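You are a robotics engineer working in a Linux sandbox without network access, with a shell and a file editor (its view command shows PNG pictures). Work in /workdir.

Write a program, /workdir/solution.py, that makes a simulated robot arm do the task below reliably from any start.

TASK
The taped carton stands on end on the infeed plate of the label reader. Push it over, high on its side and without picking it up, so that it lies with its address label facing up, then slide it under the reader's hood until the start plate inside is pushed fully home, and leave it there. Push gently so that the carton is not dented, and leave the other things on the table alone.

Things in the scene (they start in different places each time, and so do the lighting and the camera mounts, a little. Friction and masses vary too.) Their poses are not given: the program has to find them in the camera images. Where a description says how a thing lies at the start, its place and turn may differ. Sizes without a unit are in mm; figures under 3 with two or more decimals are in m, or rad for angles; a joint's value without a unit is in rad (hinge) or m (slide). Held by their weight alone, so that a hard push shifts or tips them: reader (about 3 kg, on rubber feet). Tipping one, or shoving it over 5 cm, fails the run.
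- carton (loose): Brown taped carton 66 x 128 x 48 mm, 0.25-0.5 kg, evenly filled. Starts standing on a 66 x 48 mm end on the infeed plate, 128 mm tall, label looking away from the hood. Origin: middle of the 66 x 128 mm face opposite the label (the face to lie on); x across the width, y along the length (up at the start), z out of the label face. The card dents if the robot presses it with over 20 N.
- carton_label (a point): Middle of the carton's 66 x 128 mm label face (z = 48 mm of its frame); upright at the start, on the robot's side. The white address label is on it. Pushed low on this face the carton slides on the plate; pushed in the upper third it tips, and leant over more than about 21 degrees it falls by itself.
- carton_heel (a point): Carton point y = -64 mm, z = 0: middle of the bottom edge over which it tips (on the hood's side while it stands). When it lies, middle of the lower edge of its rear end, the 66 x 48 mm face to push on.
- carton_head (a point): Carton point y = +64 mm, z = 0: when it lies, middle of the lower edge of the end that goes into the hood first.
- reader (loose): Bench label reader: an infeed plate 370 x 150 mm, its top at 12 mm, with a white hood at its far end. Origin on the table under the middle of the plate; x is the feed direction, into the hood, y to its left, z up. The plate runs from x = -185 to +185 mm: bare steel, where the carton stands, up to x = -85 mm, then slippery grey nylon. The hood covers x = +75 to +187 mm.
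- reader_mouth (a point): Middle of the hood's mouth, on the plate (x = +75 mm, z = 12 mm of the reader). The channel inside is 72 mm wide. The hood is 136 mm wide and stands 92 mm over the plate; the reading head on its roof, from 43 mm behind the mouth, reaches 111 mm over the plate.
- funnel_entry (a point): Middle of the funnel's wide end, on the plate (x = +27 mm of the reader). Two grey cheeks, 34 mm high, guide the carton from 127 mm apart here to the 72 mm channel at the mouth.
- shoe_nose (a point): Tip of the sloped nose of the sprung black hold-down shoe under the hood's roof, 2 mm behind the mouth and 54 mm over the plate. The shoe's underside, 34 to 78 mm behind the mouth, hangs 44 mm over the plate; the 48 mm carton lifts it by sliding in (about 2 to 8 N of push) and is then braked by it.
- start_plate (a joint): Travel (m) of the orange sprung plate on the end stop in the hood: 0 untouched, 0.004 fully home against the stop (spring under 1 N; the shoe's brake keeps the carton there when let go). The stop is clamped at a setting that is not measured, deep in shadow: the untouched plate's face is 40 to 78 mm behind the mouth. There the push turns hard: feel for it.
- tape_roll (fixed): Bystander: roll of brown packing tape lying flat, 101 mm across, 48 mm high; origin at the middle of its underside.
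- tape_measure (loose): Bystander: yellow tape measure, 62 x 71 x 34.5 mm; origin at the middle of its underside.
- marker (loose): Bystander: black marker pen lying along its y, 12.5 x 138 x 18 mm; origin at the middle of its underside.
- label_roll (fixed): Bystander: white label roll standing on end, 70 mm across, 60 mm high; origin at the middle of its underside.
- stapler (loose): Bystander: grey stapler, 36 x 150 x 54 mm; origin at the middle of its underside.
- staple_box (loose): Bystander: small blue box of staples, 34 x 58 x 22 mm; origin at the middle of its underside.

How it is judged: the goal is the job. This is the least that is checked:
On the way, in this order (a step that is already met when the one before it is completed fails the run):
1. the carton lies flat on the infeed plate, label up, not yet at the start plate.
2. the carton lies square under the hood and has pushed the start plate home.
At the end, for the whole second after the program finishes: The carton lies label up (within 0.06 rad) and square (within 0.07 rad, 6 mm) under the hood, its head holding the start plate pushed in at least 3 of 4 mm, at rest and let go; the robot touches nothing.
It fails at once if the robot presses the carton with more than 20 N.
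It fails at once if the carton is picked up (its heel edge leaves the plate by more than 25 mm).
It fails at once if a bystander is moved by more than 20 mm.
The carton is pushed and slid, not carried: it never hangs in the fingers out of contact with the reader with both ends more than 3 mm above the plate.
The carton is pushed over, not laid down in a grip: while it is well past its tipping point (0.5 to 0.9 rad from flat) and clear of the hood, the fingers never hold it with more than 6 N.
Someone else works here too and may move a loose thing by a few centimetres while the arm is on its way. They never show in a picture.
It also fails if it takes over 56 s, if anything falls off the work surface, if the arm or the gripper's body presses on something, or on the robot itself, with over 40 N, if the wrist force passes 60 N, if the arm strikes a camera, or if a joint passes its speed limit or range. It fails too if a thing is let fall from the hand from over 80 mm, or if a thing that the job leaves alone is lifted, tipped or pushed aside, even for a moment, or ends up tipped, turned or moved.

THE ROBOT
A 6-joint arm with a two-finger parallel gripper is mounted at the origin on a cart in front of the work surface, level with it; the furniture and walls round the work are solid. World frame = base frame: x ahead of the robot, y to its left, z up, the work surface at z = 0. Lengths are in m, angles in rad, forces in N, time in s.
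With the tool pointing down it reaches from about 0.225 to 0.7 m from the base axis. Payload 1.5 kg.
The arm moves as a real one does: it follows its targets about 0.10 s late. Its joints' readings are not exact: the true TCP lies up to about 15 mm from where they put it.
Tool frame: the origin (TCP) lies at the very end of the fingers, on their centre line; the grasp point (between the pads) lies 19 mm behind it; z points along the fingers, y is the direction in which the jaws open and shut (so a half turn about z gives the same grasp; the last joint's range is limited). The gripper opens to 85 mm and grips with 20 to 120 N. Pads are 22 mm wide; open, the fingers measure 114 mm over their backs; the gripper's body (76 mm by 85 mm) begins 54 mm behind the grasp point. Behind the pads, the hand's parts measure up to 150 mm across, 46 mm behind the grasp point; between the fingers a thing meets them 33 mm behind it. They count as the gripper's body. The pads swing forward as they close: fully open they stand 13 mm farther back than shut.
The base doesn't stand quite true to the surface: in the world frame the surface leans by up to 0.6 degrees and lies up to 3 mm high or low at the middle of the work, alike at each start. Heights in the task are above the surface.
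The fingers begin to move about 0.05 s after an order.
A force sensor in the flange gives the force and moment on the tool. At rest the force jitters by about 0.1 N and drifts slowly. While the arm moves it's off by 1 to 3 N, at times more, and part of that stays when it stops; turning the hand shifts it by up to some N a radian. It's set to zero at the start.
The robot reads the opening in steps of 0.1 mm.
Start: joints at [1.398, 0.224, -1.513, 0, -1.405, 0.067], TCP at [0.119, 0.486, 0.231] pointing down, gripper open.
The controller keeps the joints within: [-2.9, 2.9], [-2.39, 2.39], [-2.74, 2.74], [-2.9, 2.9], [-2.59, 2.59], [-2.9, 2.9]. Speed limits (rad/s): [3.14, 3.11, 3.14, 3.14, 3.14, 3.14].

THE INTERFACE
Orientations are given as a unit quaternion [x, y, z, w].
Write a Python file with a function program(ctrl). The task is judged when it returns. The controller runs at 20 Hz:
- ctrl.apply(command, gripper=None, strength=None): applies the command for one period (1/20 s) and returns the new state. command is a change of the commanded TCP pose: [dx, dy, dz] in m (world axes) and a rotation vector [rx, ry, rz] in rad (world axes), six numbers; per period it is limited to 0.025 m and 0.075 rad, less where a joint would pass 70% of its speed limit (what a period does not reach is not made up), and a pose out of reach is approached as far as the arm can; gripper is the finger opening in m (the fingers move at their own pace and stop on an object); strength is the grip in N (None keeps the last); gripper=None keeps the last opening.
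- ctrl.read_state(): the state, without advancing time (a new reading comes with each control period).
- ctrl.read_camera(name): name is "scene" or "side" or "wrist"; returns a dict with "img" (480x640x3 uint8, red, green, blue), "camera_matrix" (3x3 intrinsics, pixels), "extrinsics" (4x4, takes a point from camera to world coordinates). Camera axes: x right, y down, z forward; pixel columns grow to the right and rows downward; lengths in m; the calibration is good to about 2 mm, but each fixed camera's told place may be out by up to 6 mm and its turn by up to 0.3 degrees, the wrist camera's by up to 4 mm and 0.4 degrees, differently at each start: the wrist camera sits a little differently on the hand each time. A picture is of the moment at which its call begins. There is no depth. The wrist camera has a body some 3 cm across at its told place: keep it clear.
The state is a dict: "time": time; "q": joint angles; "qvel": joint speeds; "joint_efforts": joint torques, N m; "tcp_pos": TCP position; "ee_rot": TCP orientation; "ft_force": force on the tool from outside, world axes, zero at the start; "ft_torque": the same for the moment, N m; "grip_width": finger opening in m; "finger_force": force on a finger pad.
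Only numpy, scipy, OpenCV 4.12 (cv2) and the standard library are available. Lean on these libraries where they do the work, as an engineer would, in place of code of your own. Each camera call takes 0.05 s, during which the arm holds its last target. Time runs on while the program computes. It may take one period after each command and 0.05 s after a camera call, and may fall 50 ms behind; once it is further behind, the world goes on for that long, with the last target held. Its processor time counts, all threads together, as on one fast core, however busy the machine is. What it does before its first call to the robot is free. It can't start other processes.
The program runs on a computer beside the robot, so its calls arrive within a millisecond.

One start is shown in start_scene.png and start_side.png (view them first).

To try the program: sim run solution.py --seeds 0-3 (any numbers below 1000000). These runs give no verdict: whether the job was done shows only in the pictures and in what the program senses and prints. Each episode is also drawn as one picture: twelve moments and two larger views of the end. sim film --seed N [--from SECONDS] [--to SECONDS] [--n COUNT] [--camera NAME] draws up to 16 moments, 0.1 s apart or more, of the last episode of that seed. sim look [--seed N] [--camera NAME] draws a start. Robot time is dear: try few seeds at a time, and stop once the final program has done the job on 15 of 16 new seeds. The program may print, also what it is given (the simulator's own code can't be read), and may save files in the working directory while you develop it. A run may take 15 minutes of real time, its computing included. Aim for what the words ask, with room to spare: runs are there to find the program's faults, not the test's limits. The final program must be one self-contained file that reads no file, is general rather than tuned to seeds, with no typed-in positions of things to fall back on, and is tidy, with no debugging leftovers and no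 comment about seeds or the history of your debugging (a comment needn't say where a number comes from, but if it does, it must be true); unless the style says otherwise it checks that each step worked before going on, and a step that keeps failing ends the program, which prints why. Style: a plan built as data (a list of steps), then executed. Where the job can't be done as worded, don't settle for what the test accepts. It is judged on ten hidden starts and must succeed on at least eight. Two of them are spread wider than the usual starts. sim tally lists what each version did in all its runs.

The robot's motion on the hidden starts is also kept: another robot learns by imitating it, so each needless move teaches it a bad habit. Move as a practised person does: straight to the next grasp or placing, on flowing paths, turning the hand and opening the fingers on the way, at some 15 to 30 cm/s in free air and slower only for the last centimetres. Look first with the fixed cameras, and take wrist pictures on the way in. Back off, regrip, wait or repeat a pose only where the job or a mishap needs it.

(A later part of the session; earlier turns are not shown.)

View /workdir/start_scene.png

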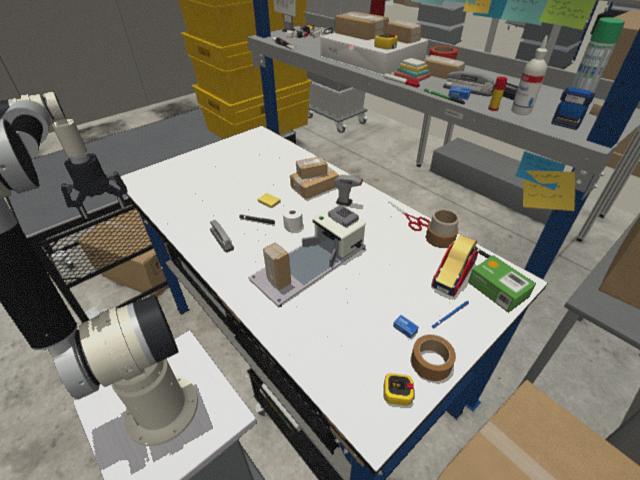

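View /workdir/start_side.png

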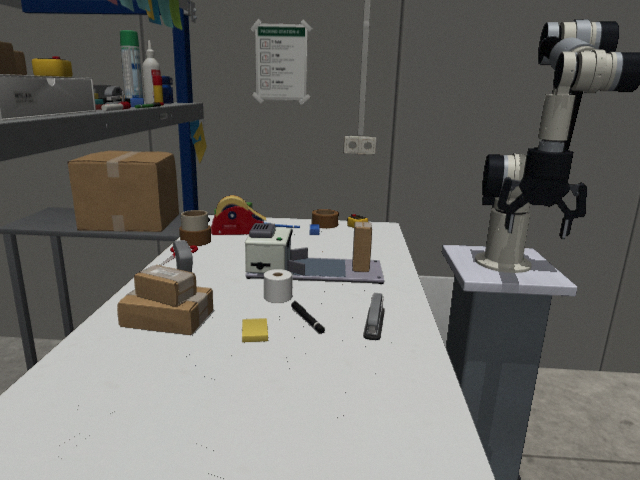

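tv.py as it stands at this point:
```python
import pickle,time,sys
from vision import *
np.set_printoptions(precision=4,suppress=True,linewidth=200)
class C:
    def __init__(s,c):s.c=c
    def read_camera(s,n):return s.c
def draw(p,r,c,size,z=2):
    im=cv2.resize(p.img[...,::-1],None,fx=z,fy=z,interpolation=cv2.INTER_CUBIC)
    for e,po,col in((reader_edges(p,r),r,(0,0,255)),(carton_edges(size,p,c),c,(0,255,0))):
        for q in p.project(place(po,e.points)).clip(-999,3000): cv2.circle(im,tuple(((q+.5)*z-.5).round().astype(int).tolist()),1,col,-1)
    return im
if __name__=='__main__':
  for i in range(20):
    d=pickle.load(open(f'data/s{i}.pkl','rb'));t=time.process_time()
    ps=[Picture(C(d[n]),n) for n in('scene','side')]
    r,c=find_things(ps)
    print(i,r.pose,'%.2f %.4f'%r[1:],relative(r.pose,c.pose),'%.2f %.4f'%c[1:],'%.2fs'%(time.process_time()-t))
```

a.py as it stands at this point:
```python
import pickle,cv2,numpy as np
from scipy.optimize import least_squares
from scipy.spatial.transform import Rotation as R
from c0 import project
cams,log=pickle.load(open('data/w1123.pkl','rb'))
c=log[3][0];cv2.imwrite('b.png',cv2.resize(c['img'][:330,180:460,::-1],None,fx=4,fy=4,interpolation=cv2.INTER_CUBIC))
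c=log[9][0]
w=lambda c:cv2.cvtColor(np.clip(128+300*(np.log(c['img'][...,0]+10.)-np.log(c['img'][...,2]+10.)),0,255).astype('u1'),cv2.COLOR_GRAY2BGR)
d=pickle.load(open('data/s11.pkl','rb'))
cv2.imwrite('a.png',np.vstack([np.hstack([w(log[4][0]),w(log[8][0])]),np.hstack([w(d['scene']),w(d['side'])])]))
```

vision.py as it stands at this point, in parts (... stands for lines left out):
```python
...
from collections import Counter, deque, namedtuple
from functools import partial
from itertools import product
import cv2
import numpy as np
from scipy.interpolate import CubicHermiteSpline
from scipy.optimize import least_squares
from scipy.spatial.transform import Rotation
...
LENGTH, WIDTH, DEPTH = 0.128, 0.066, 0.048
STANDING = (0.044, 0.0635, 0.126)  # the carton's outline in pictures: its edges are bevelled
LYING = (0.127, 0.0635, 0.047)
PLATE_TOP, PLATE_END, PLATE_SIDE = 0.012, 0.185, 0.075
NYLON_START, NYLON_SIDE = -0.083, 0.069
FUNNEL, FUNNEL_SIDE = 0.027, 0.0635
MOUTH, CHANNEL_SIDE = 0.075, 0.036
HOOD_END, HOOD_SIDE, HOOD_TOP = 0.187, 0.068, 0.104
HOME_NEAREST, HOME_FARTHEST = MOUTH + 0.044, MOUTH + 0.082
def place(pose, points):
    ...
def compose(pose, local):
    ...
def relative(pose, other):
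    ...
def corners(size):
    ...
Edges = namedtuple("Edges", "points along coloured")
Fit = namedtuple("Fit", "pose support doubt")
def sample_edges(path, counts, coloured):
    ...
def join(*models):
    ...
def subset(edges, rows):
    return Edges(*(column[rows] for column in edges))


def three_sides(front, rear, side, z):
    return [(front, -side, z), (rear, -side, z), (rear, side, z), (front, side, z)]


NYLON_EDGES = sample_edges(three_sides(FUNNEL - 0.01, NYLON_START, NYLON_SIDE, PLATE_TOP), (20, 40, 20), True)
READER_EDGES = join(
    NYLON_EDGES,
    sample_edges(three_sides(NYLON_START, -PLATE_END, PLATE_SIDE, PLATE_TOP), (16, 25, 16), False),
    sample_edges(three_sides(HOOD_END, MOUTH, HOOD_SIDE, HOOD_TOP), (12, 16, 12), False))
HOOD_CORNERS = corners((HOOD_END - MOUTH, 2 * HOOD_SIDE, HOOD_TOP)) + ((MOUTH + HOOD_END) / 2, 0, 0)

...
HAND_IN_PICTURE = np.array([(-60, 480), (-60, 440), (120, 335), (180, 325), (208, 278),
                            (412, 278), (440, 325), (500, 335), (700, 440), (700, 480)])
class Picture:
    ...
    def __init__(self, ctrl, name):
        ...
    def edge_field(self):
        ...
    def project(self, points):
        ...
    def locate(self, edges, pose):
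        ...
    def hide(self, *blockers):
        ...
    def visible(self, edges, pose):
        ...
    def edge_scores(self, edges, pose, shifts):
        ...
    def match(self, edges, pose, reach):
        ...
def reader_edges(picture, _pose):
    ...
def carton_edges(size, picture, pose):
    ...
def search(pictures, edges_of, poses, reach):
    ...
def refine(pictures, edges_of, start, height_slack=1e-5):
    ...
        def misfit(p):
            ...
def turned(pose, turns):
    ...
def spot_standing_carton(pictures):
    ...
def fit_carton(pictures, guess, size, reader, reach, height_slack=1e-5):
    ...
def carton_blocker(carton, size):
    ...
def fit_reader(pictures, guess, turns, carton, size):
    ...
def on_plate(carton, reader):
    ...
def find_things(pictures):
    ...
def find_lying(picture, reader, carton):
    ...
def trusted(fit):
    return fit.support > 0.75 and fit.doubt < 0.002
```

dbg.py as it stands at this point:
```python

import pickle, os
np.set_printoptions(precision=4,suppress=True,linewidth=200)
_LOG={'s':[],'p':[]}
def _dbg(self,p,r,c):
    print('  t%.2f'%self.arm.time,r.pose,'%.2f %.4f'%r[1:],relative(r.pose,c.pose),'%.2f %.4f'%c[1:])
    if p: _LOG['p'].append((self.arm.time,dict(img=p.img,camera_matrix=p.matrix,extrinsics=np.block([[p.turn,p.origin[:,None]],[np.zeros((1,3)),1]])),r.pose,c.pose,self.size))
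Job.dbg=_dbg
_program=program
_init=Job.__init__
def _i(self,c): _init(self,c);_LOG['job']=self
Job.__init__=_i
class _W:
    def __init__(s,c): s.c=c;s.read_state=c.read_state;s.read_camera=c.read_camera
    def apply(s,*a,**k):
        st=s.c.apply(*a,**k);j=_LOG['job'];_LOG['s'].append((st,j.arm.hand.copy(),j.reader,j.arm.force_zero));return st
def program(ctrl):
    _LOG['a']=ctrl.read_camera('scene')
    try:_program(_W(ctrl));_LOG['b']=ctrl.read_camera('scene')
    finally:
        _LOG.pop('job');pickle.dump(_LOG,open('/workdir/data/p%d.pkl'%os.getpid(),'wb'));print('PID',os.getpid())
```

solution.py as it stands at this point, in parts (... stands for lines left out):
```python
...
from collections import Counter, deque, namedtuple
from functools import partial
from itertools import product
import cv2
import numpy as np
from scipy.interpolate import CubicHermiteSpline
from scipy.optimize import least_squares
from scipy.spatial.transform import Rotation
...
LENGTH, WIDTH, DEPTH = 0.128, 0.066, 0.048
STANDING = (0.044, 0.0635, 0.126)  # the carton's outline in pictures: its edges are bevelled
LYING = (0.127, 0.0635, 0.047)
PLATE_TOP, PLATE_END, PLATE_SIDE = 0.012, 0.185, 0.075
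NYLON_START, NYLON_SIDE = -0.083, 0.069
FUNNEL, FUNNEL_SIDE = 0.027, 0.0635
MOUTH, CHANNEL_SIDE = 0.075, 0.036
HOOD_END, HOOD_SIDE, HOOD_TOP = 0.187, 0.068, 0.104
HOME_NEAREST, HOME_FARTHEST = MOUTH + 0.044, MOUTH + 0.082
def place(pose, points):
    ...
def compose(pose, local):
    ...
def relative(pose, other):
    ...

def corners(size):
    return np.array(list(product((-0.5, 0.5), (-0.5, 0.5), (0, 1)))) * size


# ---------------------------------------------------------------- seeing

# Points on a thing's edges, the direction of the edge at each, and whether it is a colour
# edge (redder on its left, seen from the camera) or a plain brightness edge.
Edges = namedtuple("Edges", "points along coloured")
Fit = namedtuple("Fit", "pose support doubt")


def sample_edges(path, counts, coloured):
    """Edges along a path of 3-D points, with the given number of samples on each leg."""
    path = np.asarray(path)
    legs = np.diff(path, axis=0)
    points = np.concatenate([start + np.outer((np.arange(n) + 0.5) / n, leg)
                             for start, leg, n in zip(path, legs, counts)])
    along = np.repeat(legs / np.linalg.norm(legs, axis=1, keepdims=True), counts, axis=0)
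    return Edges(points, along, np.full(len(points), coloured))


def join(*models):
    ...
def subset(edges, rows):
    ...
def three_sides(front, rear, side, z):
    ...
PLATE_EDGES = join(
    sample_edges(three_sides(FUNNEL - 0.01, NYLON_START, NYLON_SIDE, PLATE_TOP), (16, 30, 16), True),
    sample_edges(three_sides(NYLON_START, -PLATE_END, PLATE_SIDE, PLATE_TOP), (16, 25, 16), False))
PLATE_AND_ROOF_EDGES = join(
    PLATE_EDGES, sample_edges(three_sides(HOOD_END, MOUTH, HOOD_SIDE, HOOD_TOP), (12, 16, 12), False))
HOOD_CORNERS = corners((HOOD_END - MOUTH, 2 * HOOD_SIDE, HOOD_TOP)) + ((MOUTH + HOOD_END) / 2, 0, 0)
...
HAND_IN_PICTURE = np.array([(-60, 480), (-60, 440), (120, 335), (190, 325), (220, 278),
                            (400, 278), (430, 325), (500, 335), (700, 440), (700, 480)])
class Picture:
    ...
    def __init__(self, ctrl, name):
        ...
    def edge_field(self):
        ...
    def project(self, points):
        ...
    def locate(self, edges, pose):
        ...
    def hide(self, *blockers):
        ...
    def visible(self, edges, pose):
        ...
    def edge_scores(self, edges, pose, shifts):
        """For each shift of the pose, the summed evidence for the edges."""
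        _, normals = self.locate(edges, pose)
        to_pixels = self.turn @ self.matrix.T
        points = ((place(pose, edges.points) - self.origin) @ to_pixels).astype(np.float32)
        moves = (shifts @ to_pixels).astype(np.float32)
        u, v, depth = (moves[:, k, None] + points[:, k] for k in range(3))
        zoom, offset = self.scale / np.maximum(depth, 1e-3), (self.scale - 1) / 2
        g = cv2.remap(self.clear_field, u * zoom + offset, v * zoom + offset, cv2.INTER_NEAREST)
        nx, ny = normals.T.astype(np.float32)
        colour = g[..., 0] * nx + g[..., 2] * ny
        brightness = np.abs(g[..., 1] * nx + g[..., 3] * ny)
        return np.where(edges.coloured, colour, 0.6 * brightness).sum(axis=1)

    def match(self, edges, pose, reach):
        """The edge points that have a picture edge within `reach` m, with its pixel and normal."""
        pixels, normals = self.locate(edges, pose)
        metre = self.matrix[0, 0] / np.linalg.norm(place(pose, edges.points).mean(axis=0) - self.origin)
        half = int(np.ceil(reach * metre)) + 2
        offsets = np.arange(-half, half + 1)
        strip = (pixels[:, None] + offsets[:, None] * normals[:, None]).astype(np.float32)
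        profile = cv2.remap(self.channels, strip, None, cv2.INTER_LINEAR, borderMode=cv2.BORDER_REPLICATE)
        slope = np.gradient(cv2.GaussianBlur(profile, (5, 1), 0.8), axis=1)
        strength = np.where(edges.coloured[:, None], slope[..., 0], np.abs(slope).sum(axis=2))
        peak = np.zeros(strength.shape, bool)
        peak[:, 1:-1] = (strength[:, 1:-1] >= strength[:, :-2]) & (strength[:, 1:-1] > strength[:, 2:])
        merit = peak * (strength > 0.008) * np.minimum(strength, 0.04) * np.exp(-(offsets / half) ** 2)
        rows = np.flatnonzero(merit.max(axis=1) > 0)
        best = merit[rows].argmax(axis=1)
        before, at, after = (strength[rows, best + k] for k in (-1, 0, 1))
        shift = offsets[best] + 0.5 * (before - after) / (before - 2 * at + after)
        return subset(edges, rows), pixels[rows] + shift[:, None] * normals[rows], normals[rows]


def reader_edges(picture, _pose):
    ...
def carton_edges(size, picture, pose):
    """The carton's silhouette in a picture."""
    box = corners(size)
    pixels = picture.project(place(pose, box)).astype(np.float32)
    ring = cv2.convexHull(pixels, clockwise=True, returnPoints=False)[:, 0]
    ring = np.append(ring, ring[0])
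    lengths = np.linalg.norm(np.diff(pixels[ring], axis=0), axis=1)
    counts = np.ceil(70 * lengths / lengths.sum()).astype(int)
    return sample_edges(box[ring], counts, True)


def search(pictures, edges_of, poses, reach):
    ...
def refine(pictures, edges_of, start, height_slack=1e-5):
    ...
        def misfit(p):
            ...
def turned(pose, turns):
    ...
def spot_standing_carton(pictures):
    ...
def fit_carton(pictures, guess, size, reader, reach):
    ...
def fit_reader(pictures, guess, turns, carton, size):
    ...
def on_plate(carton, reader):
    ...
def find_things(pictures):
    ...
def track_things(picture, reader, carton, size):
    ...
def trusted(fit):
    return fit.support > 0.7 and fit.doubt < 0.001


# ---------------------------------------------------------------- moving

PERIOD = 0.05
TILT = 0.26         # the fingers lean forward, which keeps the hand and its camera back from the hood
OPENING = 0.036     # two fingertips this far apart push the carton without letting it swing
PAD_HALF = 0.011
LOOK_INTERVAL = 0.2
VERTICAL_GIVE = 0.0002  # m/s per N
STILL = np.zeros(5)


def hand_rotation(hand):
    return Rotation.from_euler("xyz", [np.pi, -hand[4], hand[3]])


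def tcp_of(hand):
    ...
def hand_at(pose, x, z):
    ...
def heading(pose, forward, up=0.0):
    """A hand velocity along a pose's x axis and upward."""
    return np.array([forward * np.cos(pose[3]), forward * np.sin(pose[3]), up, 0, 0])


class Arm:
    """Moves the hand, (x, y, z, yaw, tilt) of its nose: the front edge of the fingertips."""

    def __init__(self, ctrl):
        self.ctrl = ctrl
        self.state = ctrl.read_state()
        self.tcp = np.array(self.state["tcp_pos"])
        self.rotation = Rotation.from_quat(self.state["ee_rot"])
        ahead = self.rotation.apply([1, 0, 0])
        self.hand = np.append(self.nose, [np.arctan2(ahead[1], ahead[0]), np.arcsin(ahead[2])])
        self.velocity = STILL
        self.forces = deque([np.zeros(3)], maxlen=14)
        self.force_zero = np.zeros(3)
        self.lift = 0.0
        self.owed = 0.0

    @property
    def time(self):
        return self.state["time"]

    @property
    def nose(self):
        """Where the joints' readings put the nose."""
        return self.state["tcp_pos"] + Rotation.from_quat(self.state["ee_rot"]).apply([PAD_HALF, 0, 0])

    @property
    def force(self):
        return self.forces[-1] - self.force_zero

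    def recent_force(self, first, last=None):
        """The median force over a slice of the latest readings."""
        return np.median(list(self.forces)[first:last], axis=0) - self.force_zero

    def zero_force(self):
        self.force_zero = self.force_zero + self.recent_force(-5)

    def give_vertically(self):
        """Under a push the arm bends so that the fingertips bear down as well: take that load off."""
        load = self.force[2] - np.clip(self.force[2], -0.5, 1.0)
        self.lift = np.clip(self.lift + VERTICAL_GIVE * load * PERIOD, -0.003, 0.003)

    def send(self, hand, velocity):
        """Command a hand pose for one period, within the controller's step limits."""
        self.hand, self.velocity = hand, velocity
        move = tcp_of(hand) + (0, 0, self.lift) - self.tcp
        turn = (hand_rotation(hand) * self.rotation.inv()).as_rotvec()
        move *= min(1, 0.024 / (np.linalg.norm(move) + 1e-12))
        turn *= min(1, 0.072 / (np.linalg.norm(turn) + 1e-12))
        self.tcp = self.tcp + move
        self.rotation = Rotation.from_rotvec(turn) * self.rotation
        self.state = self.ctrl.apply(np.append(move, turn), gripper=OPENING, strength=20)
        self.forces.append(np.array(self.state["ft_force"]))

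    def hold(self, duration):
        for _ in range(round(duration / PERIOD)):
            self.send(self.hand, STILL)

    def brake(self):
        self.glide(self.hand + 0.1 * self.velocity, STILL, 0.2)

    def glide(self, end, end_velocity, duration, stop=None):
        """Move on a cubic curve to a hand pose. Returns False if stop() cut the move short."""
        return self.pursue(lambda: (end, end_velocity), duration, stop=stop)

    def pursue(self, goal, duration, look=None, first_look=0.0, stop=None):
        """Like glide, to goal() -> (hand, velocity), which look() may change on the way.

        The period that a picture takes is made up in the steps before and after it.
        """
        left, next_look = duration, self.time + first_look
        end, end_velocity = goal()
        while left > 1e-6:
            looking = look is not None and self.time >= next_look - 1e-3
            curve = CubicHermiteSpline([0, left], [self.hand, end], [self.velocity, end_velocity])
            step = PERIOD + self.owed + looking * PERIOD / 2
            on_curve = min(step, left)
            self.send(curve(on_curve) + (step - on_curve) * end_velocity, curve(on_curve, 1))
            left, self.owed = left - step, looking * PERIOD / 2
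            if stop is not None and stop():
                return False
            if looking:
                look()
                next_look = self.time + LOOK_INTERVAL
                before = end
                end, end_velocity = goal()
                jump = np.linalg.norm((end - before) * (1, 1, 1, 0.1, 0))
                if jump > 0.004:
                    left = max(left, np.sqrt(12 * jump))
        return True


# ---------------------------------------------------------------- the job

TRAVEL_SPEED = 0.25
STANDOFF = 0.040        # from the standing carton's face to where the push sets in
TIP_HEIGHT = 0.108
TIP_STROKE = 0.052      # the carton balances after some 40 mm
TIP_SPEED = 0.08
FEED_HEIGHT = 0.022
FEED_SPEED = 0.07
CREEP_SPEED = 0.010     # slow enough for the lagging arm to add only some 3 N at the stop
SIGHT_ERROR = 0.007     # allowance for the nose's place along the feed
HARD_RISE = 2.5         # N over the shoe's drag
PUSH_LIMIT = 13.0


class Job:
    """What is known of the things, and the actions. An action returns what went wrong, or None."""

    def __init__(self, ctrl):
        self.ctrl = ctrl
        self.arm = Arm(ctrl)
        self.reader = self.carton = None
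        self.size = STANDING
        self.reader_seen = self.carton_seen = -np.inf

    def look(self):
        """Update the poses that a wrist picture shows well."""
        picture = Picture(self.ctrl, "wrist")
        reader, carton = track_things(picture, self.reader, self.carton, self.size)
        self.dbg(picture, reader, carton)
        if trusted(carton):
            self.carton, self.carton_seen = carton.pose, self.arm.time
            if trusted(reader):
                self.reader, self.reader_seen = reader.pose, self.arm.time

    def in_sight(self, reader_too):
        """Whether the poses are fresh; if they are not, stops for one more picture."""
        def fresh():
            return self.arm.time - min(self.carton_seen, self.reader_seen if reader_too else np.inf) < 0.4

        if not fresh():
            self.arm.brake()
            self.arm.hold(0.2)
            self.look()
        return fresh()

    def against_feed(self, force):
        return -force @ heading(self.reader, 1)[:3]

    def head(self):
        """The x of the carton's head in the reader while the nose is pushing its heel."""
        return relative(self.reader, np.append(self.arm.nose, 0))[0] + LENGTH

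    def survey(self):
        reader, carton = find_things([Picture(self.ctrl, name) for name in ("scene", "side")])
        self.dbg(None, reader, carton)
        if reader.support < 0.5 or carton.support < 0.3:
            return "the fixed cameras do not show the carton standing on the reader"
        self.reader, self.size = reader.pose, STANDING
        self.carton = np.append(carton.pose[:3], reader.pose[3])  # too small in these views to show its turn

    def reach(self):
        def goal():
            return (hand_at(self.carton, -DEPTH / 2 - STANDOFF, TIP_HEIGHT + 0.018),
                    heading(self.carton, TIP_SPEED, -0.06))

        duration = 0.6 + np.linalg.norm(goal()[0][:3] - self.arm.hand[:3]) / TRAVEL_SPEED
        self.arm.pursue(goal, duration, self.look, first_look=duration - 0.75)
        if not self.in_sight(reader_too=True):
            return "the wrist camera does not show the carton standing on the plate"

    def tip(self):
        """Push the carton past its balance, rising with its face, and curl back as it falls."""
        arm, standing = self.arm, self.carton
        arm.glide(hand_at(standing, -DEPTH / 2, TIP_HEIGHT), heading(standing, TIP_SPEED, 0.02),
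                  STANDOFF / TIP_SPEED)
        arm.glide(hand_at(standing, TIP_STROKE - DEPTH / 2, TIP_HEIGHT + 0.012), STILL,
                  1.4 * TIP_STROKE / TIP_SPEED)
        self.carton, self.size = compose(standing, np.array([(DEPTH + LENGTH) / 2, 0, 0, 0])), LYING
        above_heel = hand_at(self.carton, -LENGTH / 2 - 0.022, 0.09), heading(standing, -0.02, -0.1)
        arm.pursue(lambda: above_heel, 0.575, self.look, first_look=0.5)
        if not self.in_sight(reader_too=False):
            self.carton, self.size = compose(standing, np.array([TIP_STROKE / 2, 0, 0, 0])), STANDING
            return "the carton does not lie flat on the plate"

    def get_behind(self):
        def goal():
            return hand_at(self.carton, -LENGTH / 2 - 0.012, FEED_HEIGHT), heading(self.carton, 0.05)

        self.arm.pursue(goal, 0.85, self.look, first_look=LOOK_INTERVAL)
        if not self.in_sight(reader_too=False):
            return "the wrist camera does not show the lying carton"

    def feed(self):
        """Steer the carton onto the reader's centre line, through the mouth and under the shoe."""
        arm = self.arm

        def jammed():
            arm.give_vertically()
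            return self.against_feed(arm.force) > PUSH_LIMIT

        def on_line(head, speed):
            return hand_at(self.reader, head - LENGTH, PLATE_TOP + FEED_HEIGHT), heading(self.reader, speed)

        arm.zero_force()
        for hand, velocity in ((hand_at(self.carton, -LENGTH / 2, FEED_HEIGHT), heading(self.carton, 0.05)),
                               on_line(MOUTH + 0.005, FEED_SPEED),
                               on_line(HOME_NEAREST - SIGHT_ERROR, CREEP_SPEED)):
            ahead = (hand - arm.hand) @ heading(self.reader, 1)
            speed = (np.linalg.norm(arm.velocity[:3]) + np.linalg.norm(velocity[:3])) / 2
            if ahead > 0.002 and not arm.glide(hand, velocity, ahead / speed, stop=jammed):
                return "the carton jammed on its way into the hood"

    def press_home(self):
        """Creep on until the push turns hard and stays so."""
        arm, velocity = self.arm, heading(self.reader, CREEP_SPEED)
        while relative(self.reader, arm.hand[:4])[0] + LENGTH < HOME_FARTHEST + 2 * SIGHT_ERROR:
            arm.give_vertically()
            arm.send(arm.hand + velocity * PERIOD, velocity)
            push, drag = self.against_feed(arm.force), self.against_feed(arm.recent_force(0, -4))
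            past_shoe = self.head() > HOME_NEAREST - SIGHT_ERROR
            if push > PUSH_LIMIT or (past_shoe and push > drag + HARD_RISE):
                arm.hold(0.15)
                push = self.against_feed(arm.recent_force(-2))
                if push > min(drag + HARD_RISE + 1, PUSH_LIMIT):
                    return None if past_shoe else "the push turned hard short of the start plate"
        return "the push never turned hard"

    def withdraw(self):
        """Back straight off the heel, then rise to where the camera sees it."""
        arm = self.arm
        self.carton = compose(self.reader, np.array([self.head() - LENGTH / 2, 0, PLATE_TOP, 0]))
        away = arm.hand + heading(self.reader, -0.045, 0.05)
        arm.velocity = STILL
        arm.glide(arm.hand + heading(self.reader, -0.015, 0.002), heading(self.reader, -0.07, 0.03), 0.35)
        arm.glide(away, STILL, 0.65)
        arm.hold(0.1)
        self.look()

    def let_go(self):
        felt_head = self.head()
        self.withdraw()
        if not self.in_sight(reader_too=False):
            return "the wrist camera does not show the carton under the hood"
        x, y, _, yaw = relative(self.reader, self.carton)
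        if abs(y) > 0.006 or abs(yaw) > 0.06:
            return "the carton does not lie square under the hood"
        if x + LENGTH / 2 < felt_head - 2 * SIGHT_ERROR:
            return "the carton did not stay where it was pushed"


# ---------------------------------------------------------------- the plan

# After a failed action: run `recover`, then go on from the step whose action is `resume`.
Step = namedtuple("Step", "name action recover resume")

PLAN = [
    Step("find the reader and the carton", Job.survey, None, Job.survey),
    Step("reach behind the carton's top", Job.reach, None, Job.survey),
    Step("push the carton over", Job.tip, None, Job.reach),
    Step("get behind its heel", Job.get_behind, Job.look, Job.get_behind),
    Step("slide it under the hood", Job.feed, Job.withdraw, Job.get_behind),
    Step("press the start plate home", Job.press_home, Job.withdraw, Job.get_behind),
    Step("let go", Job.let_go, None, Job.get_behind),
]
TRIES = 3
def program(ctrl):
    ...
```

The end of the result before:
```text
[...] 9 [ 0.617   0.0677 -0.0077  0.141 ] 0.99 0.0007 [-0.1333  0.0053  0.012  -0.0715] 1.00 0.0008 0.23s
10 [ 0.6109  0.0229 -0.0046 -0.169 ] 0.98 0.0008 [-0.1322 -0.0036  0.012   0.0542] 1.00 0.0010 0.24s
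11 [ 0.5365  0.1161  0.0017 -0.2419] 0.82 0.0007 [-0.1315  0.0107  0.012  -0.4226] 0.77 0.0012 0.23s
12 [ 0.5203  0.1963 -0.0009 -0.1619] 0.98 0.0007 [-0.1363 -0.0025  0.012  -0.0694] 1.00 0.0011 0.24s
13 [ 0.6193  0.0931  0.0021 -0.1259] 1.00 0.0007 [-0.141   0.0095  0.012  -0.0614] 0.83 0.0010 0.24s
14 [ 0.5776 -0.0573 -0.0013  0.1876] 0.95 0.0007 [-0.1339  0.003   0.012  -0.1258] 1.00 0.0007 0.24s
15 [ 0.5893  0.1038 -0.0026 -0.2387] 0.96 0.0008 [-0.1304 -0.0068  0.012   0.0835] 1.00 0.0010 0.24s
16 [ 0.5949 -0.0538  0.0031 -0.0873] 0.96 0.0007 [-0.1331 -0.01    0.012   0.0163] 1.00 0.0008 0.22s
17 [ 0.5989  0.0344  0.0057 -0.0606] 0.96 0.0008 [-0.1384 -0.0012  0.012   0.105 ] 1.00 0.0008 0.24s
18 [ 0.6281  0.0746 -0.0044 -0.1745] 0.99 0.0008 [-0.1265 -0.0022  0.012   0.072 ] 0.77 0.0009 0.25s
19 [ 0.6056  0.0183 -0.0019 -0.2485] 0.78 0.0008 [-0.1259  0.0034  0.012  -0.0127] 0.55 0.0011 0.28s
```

```bash
cd /workdir; cat > a.py <<'E'
from tv import *
ts=[]
for sd,k in((10,6),(9,5),(3,2)):
    t,c,r,ca,size=pickle.load(open(f'data/r{sd}.pkl','rb'))['p'][k];p=Picture(C(c),'wrist')
    w=cv2.cvtColor(np.clip(128+300*p.channels[...,0],0,255).astype('u1'),cv2.COLOR_GRAY2BGR)
    ts.append(np.hstack([c['img'][:300,:,::-1],w[:300]]))
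    if k>4:print(p.channels[120,170:230:2,0].round(2),p.channels[120,170:230:2,1].round(2),p.channels[120,400:460:2,0].round(2),sep='\n')
cv2.imwrite('a.png',np.vstack(ts))
E
python3 a.py
```

View /workdir/a.png

```text
[ 0.02  0.02  0.02  0.02  0.02  0.01 -0.01 -0.07 -0.06 -0.06 -0.06 -0.07 -0.12 -0.12 -0.12 -0.12 -0.12 -0.12 -0.14 -0.13 -0.12 -0.12 -0.12 -0.13 -0.12 -0.13 -0.13 -0.11 -0.13 -0.14]
[2.68 2.68 2.68 2.68 2.68 2.68 2.6  2.55 2.57 2.57 2.57 2.54 2.47 2.47 2.47 2.47 2.47 2.46 2.47 2.47 2.47 2.47 2.46 2.46 2.47 2.47 2.47 2.47 2.47 2.47]
[-0.09 -0.12 -0.1  -0.11 -0.1  -0.11 -0.11 -0.11 -0.1  -0.1  -0.11 -0.11 -0.09 -0.1  -0.1  -0.1  -0.1  -0.06 -0.06 -0.05 -0.05 -0.06 -0.01  0.02  0.02  0.02  0.01  0.01  0.01  0.02]
[ 0.01  0.01  0.01  0.01  0.01  0.01  0.01  0.    0.01  0.01  0.01  0.01  0.01  0.01  0.01  0.01  0.01  0.01  0.01  0.01  0.01  0.01  0.01  0.    0.01 -0.03 -0.06 -0.05 -0.05 -0.06]
[2.66 2.66 2.66 2.66 2.66 2.66 2.66 2.66 2.66 2.66 2.66 2.66 2.66 2.66 2.65 2.66 2.66 2.66 2.66 2.66 2.65 2.66 2.66 2.66 2.66 2.59 2.59 2.59 2.59 2.6 ]
[-0.14 -0.14 -0.14 -0.13 -0.14 -0.15 -0.15 -0.14 -0.13 -0.15 -0.13 -0.14 -0.14 -0.13 -0.14 -0.14 -0.13 -0.14 -0.13 -0.13 -0.14 -0.12 -0.12 -0.13 -0.13 -0.09 -0.06 -0.06 -0.07 -0.07]
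```

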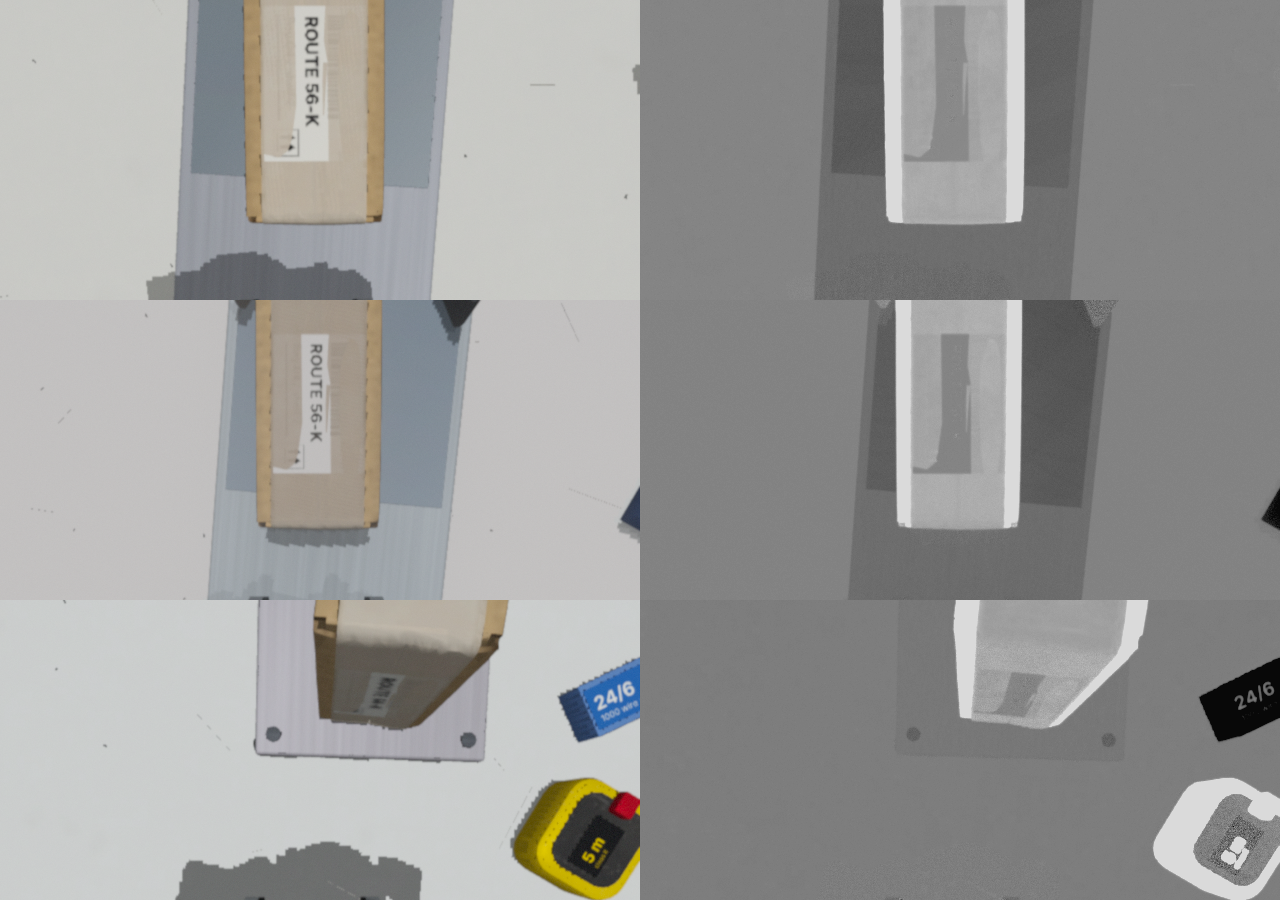

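```bash
cd /workdir; python3 - <<'E'
s=open('vision.py').read()
a=s.index("# Points on a thing's edges");b=s.index("Fit = named")
s=s[:a]+'''# Points on a thing's edges, with the edge's direction and kind at each. Card and nylon edges
# are redder on their left, seen from the camera; a plain edge is any step in brightness.
Edges = namedtuple("Edges", "points along kind")
PLAIN, CARD, NYLON = range(3)
'''+s[b:]
s=s.replace("def sample_edges(path, counts, coloured)","def sample_edges(path, counts, kind)").replace("np.full(len(points), coloured)","np.full(len(points), kind)")
s=s.replace("(20, 40, 20), True)","(20, 40, 20), NYLON)").replace(", False)",", PLAIN)").replace("counts, True)","counts, CARD)")
s=s.replace("np.where(edges.coloured, colour, 0.6 * brightness)","np.where(edges.kind == PLAIN, 0.6 * brightness, colour)")
a=s.index("        strength = np.where(edges.coloured");b=s.index("        rows = np.flatnonzero(merit")
s=s[:a]+'''        plain, nylon = edges.kind == PLAIN, edges.kind == NYLON
        strength = np.where(plain[:, None], np.abs(slope).sum(axis=2), slope[..., 0])
        peak = np.zeros(strength.shape, bool)
        peak[:, 1:-1] = (strength[:, 1:-1] >= strength[:, :-2]) & (strength[:, 1:-1] > strength[:, 2:])
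        merit = peak * (strength > 0.006) * strength
        merit[plain] = np.minimum(merit[plain], 0.04)  # a shadow's edge must not outbid a faint one
        marked = merit[nylon] > 0.4 * merit[nylon].max(axis=1, keepdims=True)
        merit[nylon] *= marked & (marked.cumsum(axis=1) == 1)  # the innermost: the plate's rim looks alike
        merit *= np.exp(-0.5 * (offsets / half) ** 2)
'''+s[b:]
open('vision.py','w').write(s)

s=open('motion.py').read()
s=s.replace("OPENING = 0.036 ","OPENING = 0.044 ")
s=s.replace('''        """Like glide, to goal() -> (hand, velocity), which look() may change on the way.

        The period that a picture takes is made up in the steps before and after it.
        """''','''        """Like glide, to goal() -> (hand, velocity), which look() may change on the way."""''')
s=s.replace("step = PERIOD + self.owed + looking * PERIOD / 2\n","step = self.step_time(looking)\n").replace("left, self.owed = left - step, looking * PERIOD / 2","left -= step")
s=s.replace('''    def hold(self, d''','''    def step_time(self, looking):
        """The time that the next command covers: a picture's period is made up just before and after it."""
        step = PERIOD + self.owed + looking * PERIOD / 2
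        self.owed = looking * PERIOD / 2
        return step

    def hold(self, d''')
s=s.replace('''    def glide(self, end, end_velocity, duration, stop=None):
        """Move on a cubic curve to a hand pose. Returns False if stop() cut the move short."""
        return self.pursue(lambda: (end, end_velocity), duration, stop=stop)''','''    def glide(self, end, end_velocity, duration):
        """Move on a cubic curve to a hand pose."""
        self.pursue(lambda: (end, end_velocity), duration)''')
s=s.replace("first_look=0.0, stop=None)","first_look=0.0)").replace('''            if stop is not None and stop():
                return False
''','').replace("        return True\n\n\n# ----","\n\n# ----")
s=s.replace('''    @property
    def nose(self):
        """Where the joints' readings put the nose."""
        return self.state["tcp_pos"] + Rotation.from_quat(self.state["ee_rot"]).apply([PAD_HALF, 0, 0])
''','''    @property
    def measured(self):
        """The hand's pose by the joints' readings."""
        ahead = Rotation.from_quat(self.state["ee_rot"]).apply([1, 0, 0])
        return np.append(self.state["tcp_pos"] + PAD_HALF * ahead,
                         [np.arctan2(ahead[1], ahead[0]), np.arcsin(ahead[2])])
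''').replace('''        ahead = self.rotation.apply([1, 0, 0])
        self.hand = np.append(self.nose, [np.arctan2(ahead[1], ahead[0]), np.arcsin(ahead[2])])
''','''        self.hand = self.measured
''')
a=s.index("# ---------------------------------------------------------------- the job");b=s.index("    def survey(")
s=s[:a]+'''# ---------------------------------------------------------------- the job

TRAVEL_SPEED = 0.25
STANDOFF = 0.040        # from the standing carton's face to where the push sets in
TIP_HEIGHT = 0.108
TIP_STROKE = 0.052      # the carton balances after some 40 mm
TIP_SPEED = 0.08
FEED_HEIGHT = 0.022
FEED_SPEED = 0.06
MOUTH_SPEED = 0.015     # a corner can catch where a cheek meets the channel
SHOE_SPEED = 0.035
CREEP_SPEED = 0.010     # slow enough for the lagging arm to add only some 3 N at the stop
SIGHT_ERROR = 0.007     # allowance for the nose's place along the feed
CREEP_START = HOME_NEAREST - SIGHT_ERROR
STEER_OFFSET = 0.017    # how far off centre the push may act, well within the fingertips
SLIDE_LIMIT = 6.0       # N, before the shoe
PUSH_LIMIT = 13.0       # N, under the shoe
HARD_RISE = 2.5         # N over the shoe's drag

# The feed's speed against the place of the carton's head.
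FEED_PROFILE = np.array([(MOUTH - 0.020, FEED_SPEED), (MOUTH - 0.004, MOUTH_SPEED),
                         (MOUTH + 0.009, MOUTH_SPEED), (MOUTH + 0.015, SHOE_SPEED),
                         (CREEP_START - 0.007, SHOE_SPEED), (CREEP_START, CREEP_SPEED)]).T


def steering(carton):
    """Sideways motion of the carton's head and heel per length of feed, for its pose in the reader.

    The head is aimed at the mouth and the heel follows. Where that would take a push from so far
    off centre that the carton swung on one fingertip, the heel swings outward first instead.
    """
    (x, head, _), (_, heel, _) = place(carton, [(LENGTH / 2, 0, 0), (-LENGTH / 2, 0, 0)])
    head_rate = np.clip(-head / max(MOUTH - 0.008 - x, 0.012), -0.7, 0.7)
    heel_rate = -heel / max(MOUTH + 0.028 - x, 0.012)
    turning = (LENGTH ** 2 + WIDTH ** 2) / 12 / LENGTH  # from the evenly spread friction under the carton
    head_lever, heel_lever = LENGTH / 4 + turning, LENGTH / 4 - turning
    offset = head_lever * head_rate + heel_lever * heel_rate - (head - heel) / 2
    heel_rate -= (offset - np.clip(offset, -STEER_OFFSET, STEER_OFFSET)) / heel_lever
    return head_rate, np.clip(heel_rate, -0.6, 0.6)


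class Job:
    """What is known of the things, and the actions. An action returns what went wrong, or None."""

    def __init__(self, ctrl):
        self.ctrl = ctrl
        self.arm = Arm(ctrl)
        self.reader = self.carton = None
        self.before_hand = None  # the carton's pose in the hand's frame while it is fed
        self.seen = -np.inf

    def move_belief(self, carton):
        """Take a new pose for the carton, and keep the reader's place relative to it."""
        self.reader = self.reader + np.append(carton[:3] - self.carton[:3], 0)
        self.carton = carton

    def look_standing(self):
        picture = Picture(self.ctrl, "wrist")
        carton = fit_carton([picture], self.carton, STANDING, self.reader, 0.06, height_slack=0.01)
        self.dbg(picture, Fit(self.reader, 0, 0), carton, STANDING)
        if trusted(carton):
            self.move_belief(carton.pose)
            self.seen = self.arm.time

    def look_lying(self):
        picture = Picture(self.ctrl, "wrist")
        reader, carton = find_lying(picture, self.reader, self.carton)
        self.dbg(picture, reader, carton, LYING)
        if trusted(reader) and trusted(carton):
            self.reader, self.carton, self.seen = reader.pose, carton.pose, self.arm.time

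    def look_close(self, carton):
        """Refit both things near their known poses. Only their sides need be in view."""
        picture = Picture(self.ctrl, "wrist")
        picture.hide(carton_blocker(carton, LYING))
        reader = refine([picture], reader_edges, self.reader)
        picture.hide(place(self.reader, HOOD_CORNERS))
        carton = refine([picture], partial(carton_edges, LYING), on_plate(carton, self.reader))
        self.dbg(picture, reader, carton, LYING)
        if min(reader.support, carton.support) > MIN_SUPPORT:
            sideways = relative(self.reader, reader.pose) * (0, 1, 0, 1)
            self.reader = compose(self.reader, sideways)
            self.carton, self.seen = carton.pose, self.arm.time

    def look_fed(self):
        hand = self.arm.measured[:4]
        self.carton = compose(hand, self.before_hand)
        self.look_close(self.carton)
        self.before_hand[[1, 3]] = relative(hand, self.carton)[[1, 3]]

    def in_sight(self, look):
        """Whether the poses are fresh; if they are not, stops for one more look."""
        if self.arm.time - self.seen > FRESH:
            self.arm.brake()
            self.arm.hold(0.2)
            look()
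        return self.arm.time - self.seen <= FRESH

    def against_feed(self, force):
        return -force @ heading(self.reader, 1)[:3]

    def head(self, hand):
        """The x of the carton's head in the reader while the hand pushes its heel."""
        return relative(self.reader, hand[:4])[0] + LENGTH

'''+s[s.index("    def survey("):]
s=s.replace("LOOK_INTERVAL = 0.2\n","LOOK_INTERVAL = 0.2\nFRESH = 0.4         # s that a sighting counts for\n")
s=s.replace("self.dbg(None, reader, carton)","self.dbg(None, reader, carton, None)").replace("self.reader, self.size = reader.pose, STANDING","self.reader = reader.pose")
s=s.replace("self.arm.pursue(goal, duration, self.look, first_look=duration - 0.75)\n        if not self.in_sight(reader_too=True):","self.arm.pursue(goal, duration, self.look_standing, first_look=duration - 0.6)\n        if not self.in_sight(self.look_standing):")
a=s.index("        self.carton, self.size = compose(standing, np.array([(DEPTH");b=s.index("# ---------------------------------------------------------------- the plan")
s=s[:a]+'''        self.carton = compose(standing, np.array([(DEPTH + LENGTH) / 2, 0, 0, 0]))
        above_heel = hand_at(self.carton, -LENGTH / 2 - 0.022, 0.09), heading(standing, -0.02, -0.1)
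        arm.pursue(lambda: above_heel, 0.575, self.look_lying, first_look=0.5)
        if not self.in_sight(self.look_lying):
            self.carton = compose(standing, np.array([TIP_STROKE / 2, 0, 0, 0]))
            return "the carton does not lie flat on the plate"

    def get_behind(self):
        def goal():
            return hand_at(self.carton, -LENGTH / 2 - 0.012, FEED_HEIGHT), heading(self.carton, FEED_SPEED)

        self.arm.pursue(goal, 0.85, self.look_lying, first_look=LOOK_INTERVAL)

    def feed(self):
        """Steer the carton onto the reader's centre line, through the mouth and under the shoe."""
        arm = self.arm
        arm.zero_force()
        arm.glide(hand_at(self.carton, -LENGTH / 2, FEED_HEIGHT), heading(self.carton, FEED_SPEED), 0.2)
        self.before_hand = relative(arm.hand[:4], self.carton)
        next_look = arm.time + LOOK_INTERVAL
        while (head := self.head(arm.hand)) < CREEP_START:
            head_rate, heel_rate = steering(relative(self.reader, compose(arm.hand[:4], self.before_hand)))
            shift = place(self.reader * (0, 0, 0, 1), (1, heel_rate, 0))
            velocity = np.interp(head, *FEED_PROFILE) * np.append(shift, [(head_rate - heel_rate) / LENGTH, 0])
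            looking = head < MOUTH - 0.003 and arm.time >= next_look - 1e-3
            arm.give_vertically()
            arm.send(arm.hand + velocity * arm.step_time(looking), velocity)
            if self.against_feed(arm.force) > (SLIDE_LIMIT if head < MOUTH + 0.012 else PUSH_LIMIT):
                return "the carton jammed on its way into the hood"
            if looking:
                self.look_fed()
                next_look = arm.time + LOOK_INTERVAL

    def press_home(self):
        """Creep on until the push turns hard and stays so."""
        arm, velocity = self.arm, heading(self.reader, CREEP_SPEED)
        while self.head(arm.hand) < HOME_FARTHEST + 2 * SIGHT_ERROR:
            arm.give_vertically()
            arm.send(arm.hand + velocity * PERIOD, velocity)
            push, drag = self.against_feed(arm.force), self.against_feed(arm.recent_force(0, -4))
            past_shoe = self.head(arm.measured) > CREEP_START
            if push > PUSH_LIMIT or (past_shoe and push > drag + HARD_RISE):
                arm.hold(0.15)
                push = self.against_feed(arm.recent_force(-2))
                if push > min(drag + HARD_RISE + 1, PUSH_LIMIT):
                    return None if past_shoe else "the push turned hard short of the start plate"
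        return "the push never turned hard"

    def withdraw(self):
        """Back straight off the heel, then rise to where the camera sees it."""
        arm = self.arm
        self.carton = compose(arm.measured[:4], self.before_hand)
        away = arm.hand + heading(self.reader, -0.045, 0.05)
        arm.velocity = heading(self.reader, -0.03)
        arm.glide(arm.hand + heading(self.reader, -0.018, 0.003), heading(self.reader, -0.07, 0.03), 0.35)
        arm.glide(away, STILL, 0.65)
        arm.hold(0.1)
        self.look_close(self.carton)

    def let_go(self):
        felt_head = self.head(self.arm.measured)
        self.withdraw()
        if not self.in_sight(lambda: self.look_close(self.carton)):
            return "the wrist camera does not show the carton where it was pushed"
        x, y, _, yaw = relative(self.reader, self.carton)
        if abs(y) > 0.006 or abs(yaw) > 0.06:
            return "the carton does not lie square under the hood"
        if x + LENGTH / 2 < felt_head - 2 * SIGHT_ERROR:
            return "the carton did not stay where it was pushed"


'''+s[b:]
s=s.replace("Job.get_behind, Job.look, Job.get_behind","Job.get_behind, None, Job.get_behind")
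s=s.replace('''        self.arm.pursue(goal, 0.85, self.look_lying, first_look=LOOK_INTERVAL)
''','''        self.arm.pursue(goal, 0.85, self.look_lying, first_look=LOOK_INTERVAL)
        if not self.in_sight(lambda: self.look_close(self.carton)):
            return "the wrist camera does not show the lying carton"
''')
open('motion.py','w').write(s)
s=open('vision.py').read()
s=s.replace("fit.support > 0.75","fit.support > MIN_SUPPORT").replace('''"pose support doubt")''','''"pose support doubt")\nMIN_SUPPORT = 0.75''')
open('vision.py','w').write(s)
s=open('dbg.py').read()
s=s.replace("def _dbg(self,p,r,c):","def _dbg(self,p,r,c,size):").replace("self.size","size").replace("'%.2f %.4f'%c[1:])","'%.2f %.4f'%c[1:],'head y %.1f'%(1e3*place(relative(r.pose,c.pose),[.064,0,0])[1]),self.before_hand)")
open('dbg.py','w').write(s)
E
export OMP_NUM_THREADS=1 OPENBLAS_NUM_THREADS=1; python3 tw.py $(seq 2 19) | grep -vE "^ +[0-9] (\.+ ){8}|^ +[01] (- ){8}"; python3 tv.py
cat vision.py motion.py > solution.py; python3 -c "
from solution import *
for y0,ps in((.005,.08),(.01,.11),(.016,.13),(-.016,.13),(.03,0)):
  r=y0;h=y0+.128*ps;o=[]
  for x in np.arange(.022,.113,.001):
    a,b=steering(np.array([x-.064,(h+r)/2,0,(h-r)/.128]));h+=a*.001;r+=b*.001
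    if round(x*1000)%10==2:o.append('%d:%.0f/%.0f'%(round(x*1000),h*1e3,r*1e3))
  print(o)"
```

```text
2 z standing-reader 0.0022
   2 . . . . . . - .  1.00 0.0010[ 0.0006 -0.001  -0.0011 -0.033 ] other 0.56 
3 z standing-reader 0.0014
   2 - . - . . - . .  0.60 0.0065[-0.003   0.0018  0.0192  0.0979] other 0.40 
   3 . . . . . . . -  1.00 0.0004[ 0.     -0.     -0.     -0.0002] other 0.41 
   5 .. .. .. .. -- -- .. ..  1.00 0.0004 1.00 0.0002[ 0.      0.     -0.0001 -0.0003] other 0.31 
4 z standing-reader 0.0009
   2 . . . . . - . .  1.00 0.0011[ 0.0009  0.001  -0.0021 -0.0184] other 0.67 
   3 . . . . - . . .  1.00 0.0005[ 0.      0.     -0.      0.0002] other 0.59 
5 z standing-reader 0.0005
   5 .. .. .. -- .. .. .. ..  1.00 0.0004 1.00 0.0002[ 0.0001  0.0001 -0.0007 -0.0015] other 0.38 
6 z standing-reader 0.0001
   2 - - . . . . . .  1.00 0.0023[-0.0004  0.0018  0.0153  0.0764] other 0.59 
7 z standing-reader 0.0014
8 z standing-reader -0.0004
9 z standing-reader -0.0003
10 z standing-reader -0.0000
11 z standing-reader 0.0025
12 z standing-reader -0.0003
   4 . . . . . . . -  0.94 0.0003[ 0.0003  0.0001 -0.0009 -0.0034] other 0.35 
13 z standing-reader -0.0006
14 z standing-reader 0.0004
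15 z standing-reader 0.0090
   1 X X X X - - X X  1.00 0.0018[ 0.0086 -0.0093 -0.0191 -0.0347] other 0.87 !!!
   2 X X X X X . X X  1.00 0.0012[ 0.0057 -0.0048 -0.0111 -0.0172] other 0.68 
16 z standing-reader -0.0001
17 z standing-reader 0.0022
18 z standing-reader 0.0000
19 z standing-reader 0.0005
0.02476586570270266 0.044518190999999874
0 [ 0.5915  0.0476 -0.0061 -0.251 ] 0.99 0.0008 [-0.1258  0.0053  0.012   0.1417] 0.93 0.0009 0.29s
1 [0.61   0.0771 0.0011 0.2326] 0.99 0.0007 [-0.1393 -0.0003  0.012  -0.0441] 0.94 0.0008 0.25s
2 [ 0.5868  0.1324 -0.0053 -0.2033] 0.98 0.0008 [-0.1307  0.0086  0.012  -0.1315] 1.00 0.0010 0.23s
3 [ 0.5799 -0.083   0.0049  0.0504] 0.98 0.0007 [-0.1428  0.0028  0.012  -0.1232] 1.00 0.0007 0.25s
4 [ 0.577   0.1119 -0.0027 -0.2233] 0.99 0.0007 [-0.131   0.0016  0.012  -0.0687] 0.83 0.0010 0.24s
5 [ 0.5197  0.2132 -0.0008 -0.1139] 0.98 0.0007 [-0.1419 -0.0009  0.012  -0.0969] 1.00 0.0010 0.25s
6 [ 0.5828 -0.0053  0.0013 -0.0611] 0.98 0.0007 [-0.1241  0.0005  0.012  -0.0468] 0.97 0.0009 0.26s
7 [ 0.5812  0.0392 -0.0001 -0.1511] 0.98 0.0007 [-0.1379  0.0064  0.012   0.0805] 1.00 0.0009 0.24s
8 [0.5889 0.0777 0.0052 0.1585] 0.98 0.0007 [-0.1292 -0.0014  0.012  -0.1383] 0.88 0.0010 0.25s
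9 [ 0.6171  0.0678 -0.0077  0.1411] 0.99 0.0007 [-0.1333  0.0053  0.012  -0.0713] 1.00 0.0008 0.24s
10 [ 0.6108  0.0258 -0.0036 -0.1765] 0.99 0.0008 [-0.1319 -0.0079  0.012   0.073 ] 1.00 0.0010 0.26s
11 [ 0.5365  0.1161  0.0017 -0.2415] 0.85 0.0007 [-0.1315  0.0114  0.012  -0.4219] 0.83 0.0012 0.30s
12 [ 0.5203  0.1963 -0.0009 -0.1619] 0.98 0.0007 [-0.1363 -0.0025  0.012  -0.0694] 1.00 0.0011 0.28s
13 [ 0.6193  0.0931  0.0021 -0.1259] 1.00 0.0007 [-0.141   0.0095  0.012  -0.0608] 0.83 0.0010 0.27s
14 [ 0.5778 -0.057  -0.0012  0.1877] 0.93 0.0007 [-0.1342  0.0027  0.012  -0.1261] 1.00 0.0007 0.24s
15 [ 0.5893  0.1038 -0.0026 -0.2387] 0.96 0.0008 [-0.1304 -0.0068  0.012   0.0836] 1.00 0.0010 0.23s
16 [ 0.5949 -0.0538  0.0031 -0.0873] 0.96 0.0007 [-0.1331 -0.01    0.012   0.0164] 1.00 0.0008 0.25s
17 [ 0.5989  0.035   0.006  -0.0647] 0.96 0.0008 [-0.1384 -0.0024  0.012   0.1092] 1.00 0.0008 0.24s
18 [ 0.6282  0.0755 -0.0041 -0.173 ] 0.99 0.0008 [-0.1265 -0.0032  0.012   0.0742] 0.77 0.0009 0.24s
19 [ 0.6081  0.0176 -0.0015 -0.2512] 0.86 0.0008 [-0.1282  0.0025  0.012  -0.006 ] 0.52 0.0011 0.23s
['22:15/5', '32:12/6', '42:8/6', '52:5/6', '62:2/5', '72:1/3', '82:0/2', '92:0/1', '102:0/0', '112:0/0']
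['22:24/11', '32:18/16', '42:13/20', '52:8/21', '62:3/18', '72:1/14', '82:1/9', '92:0/5', '102:0/2', '112:0/1']
['22:32/17', '32:25/23', '42:18/29', '52:11/32', '62:5/32', '72:2/26', '82:1/20', '92:0/14', '102:0/8', '112:0/3']
['22:1/-16', '32:0/-14', '42:0/-12', '52:0/-10', '62:0/-8', '72:0/-6', '82:0/-4', '92:0/-2', '102:0/-1', '112:0/-0']
['22:29/31', '32:23/36', '42:16/38', '52:10/38', '62:4/35', '72:2/29', '82:1/23', '92:0/17', '102:0/11', '112:0/5']
```

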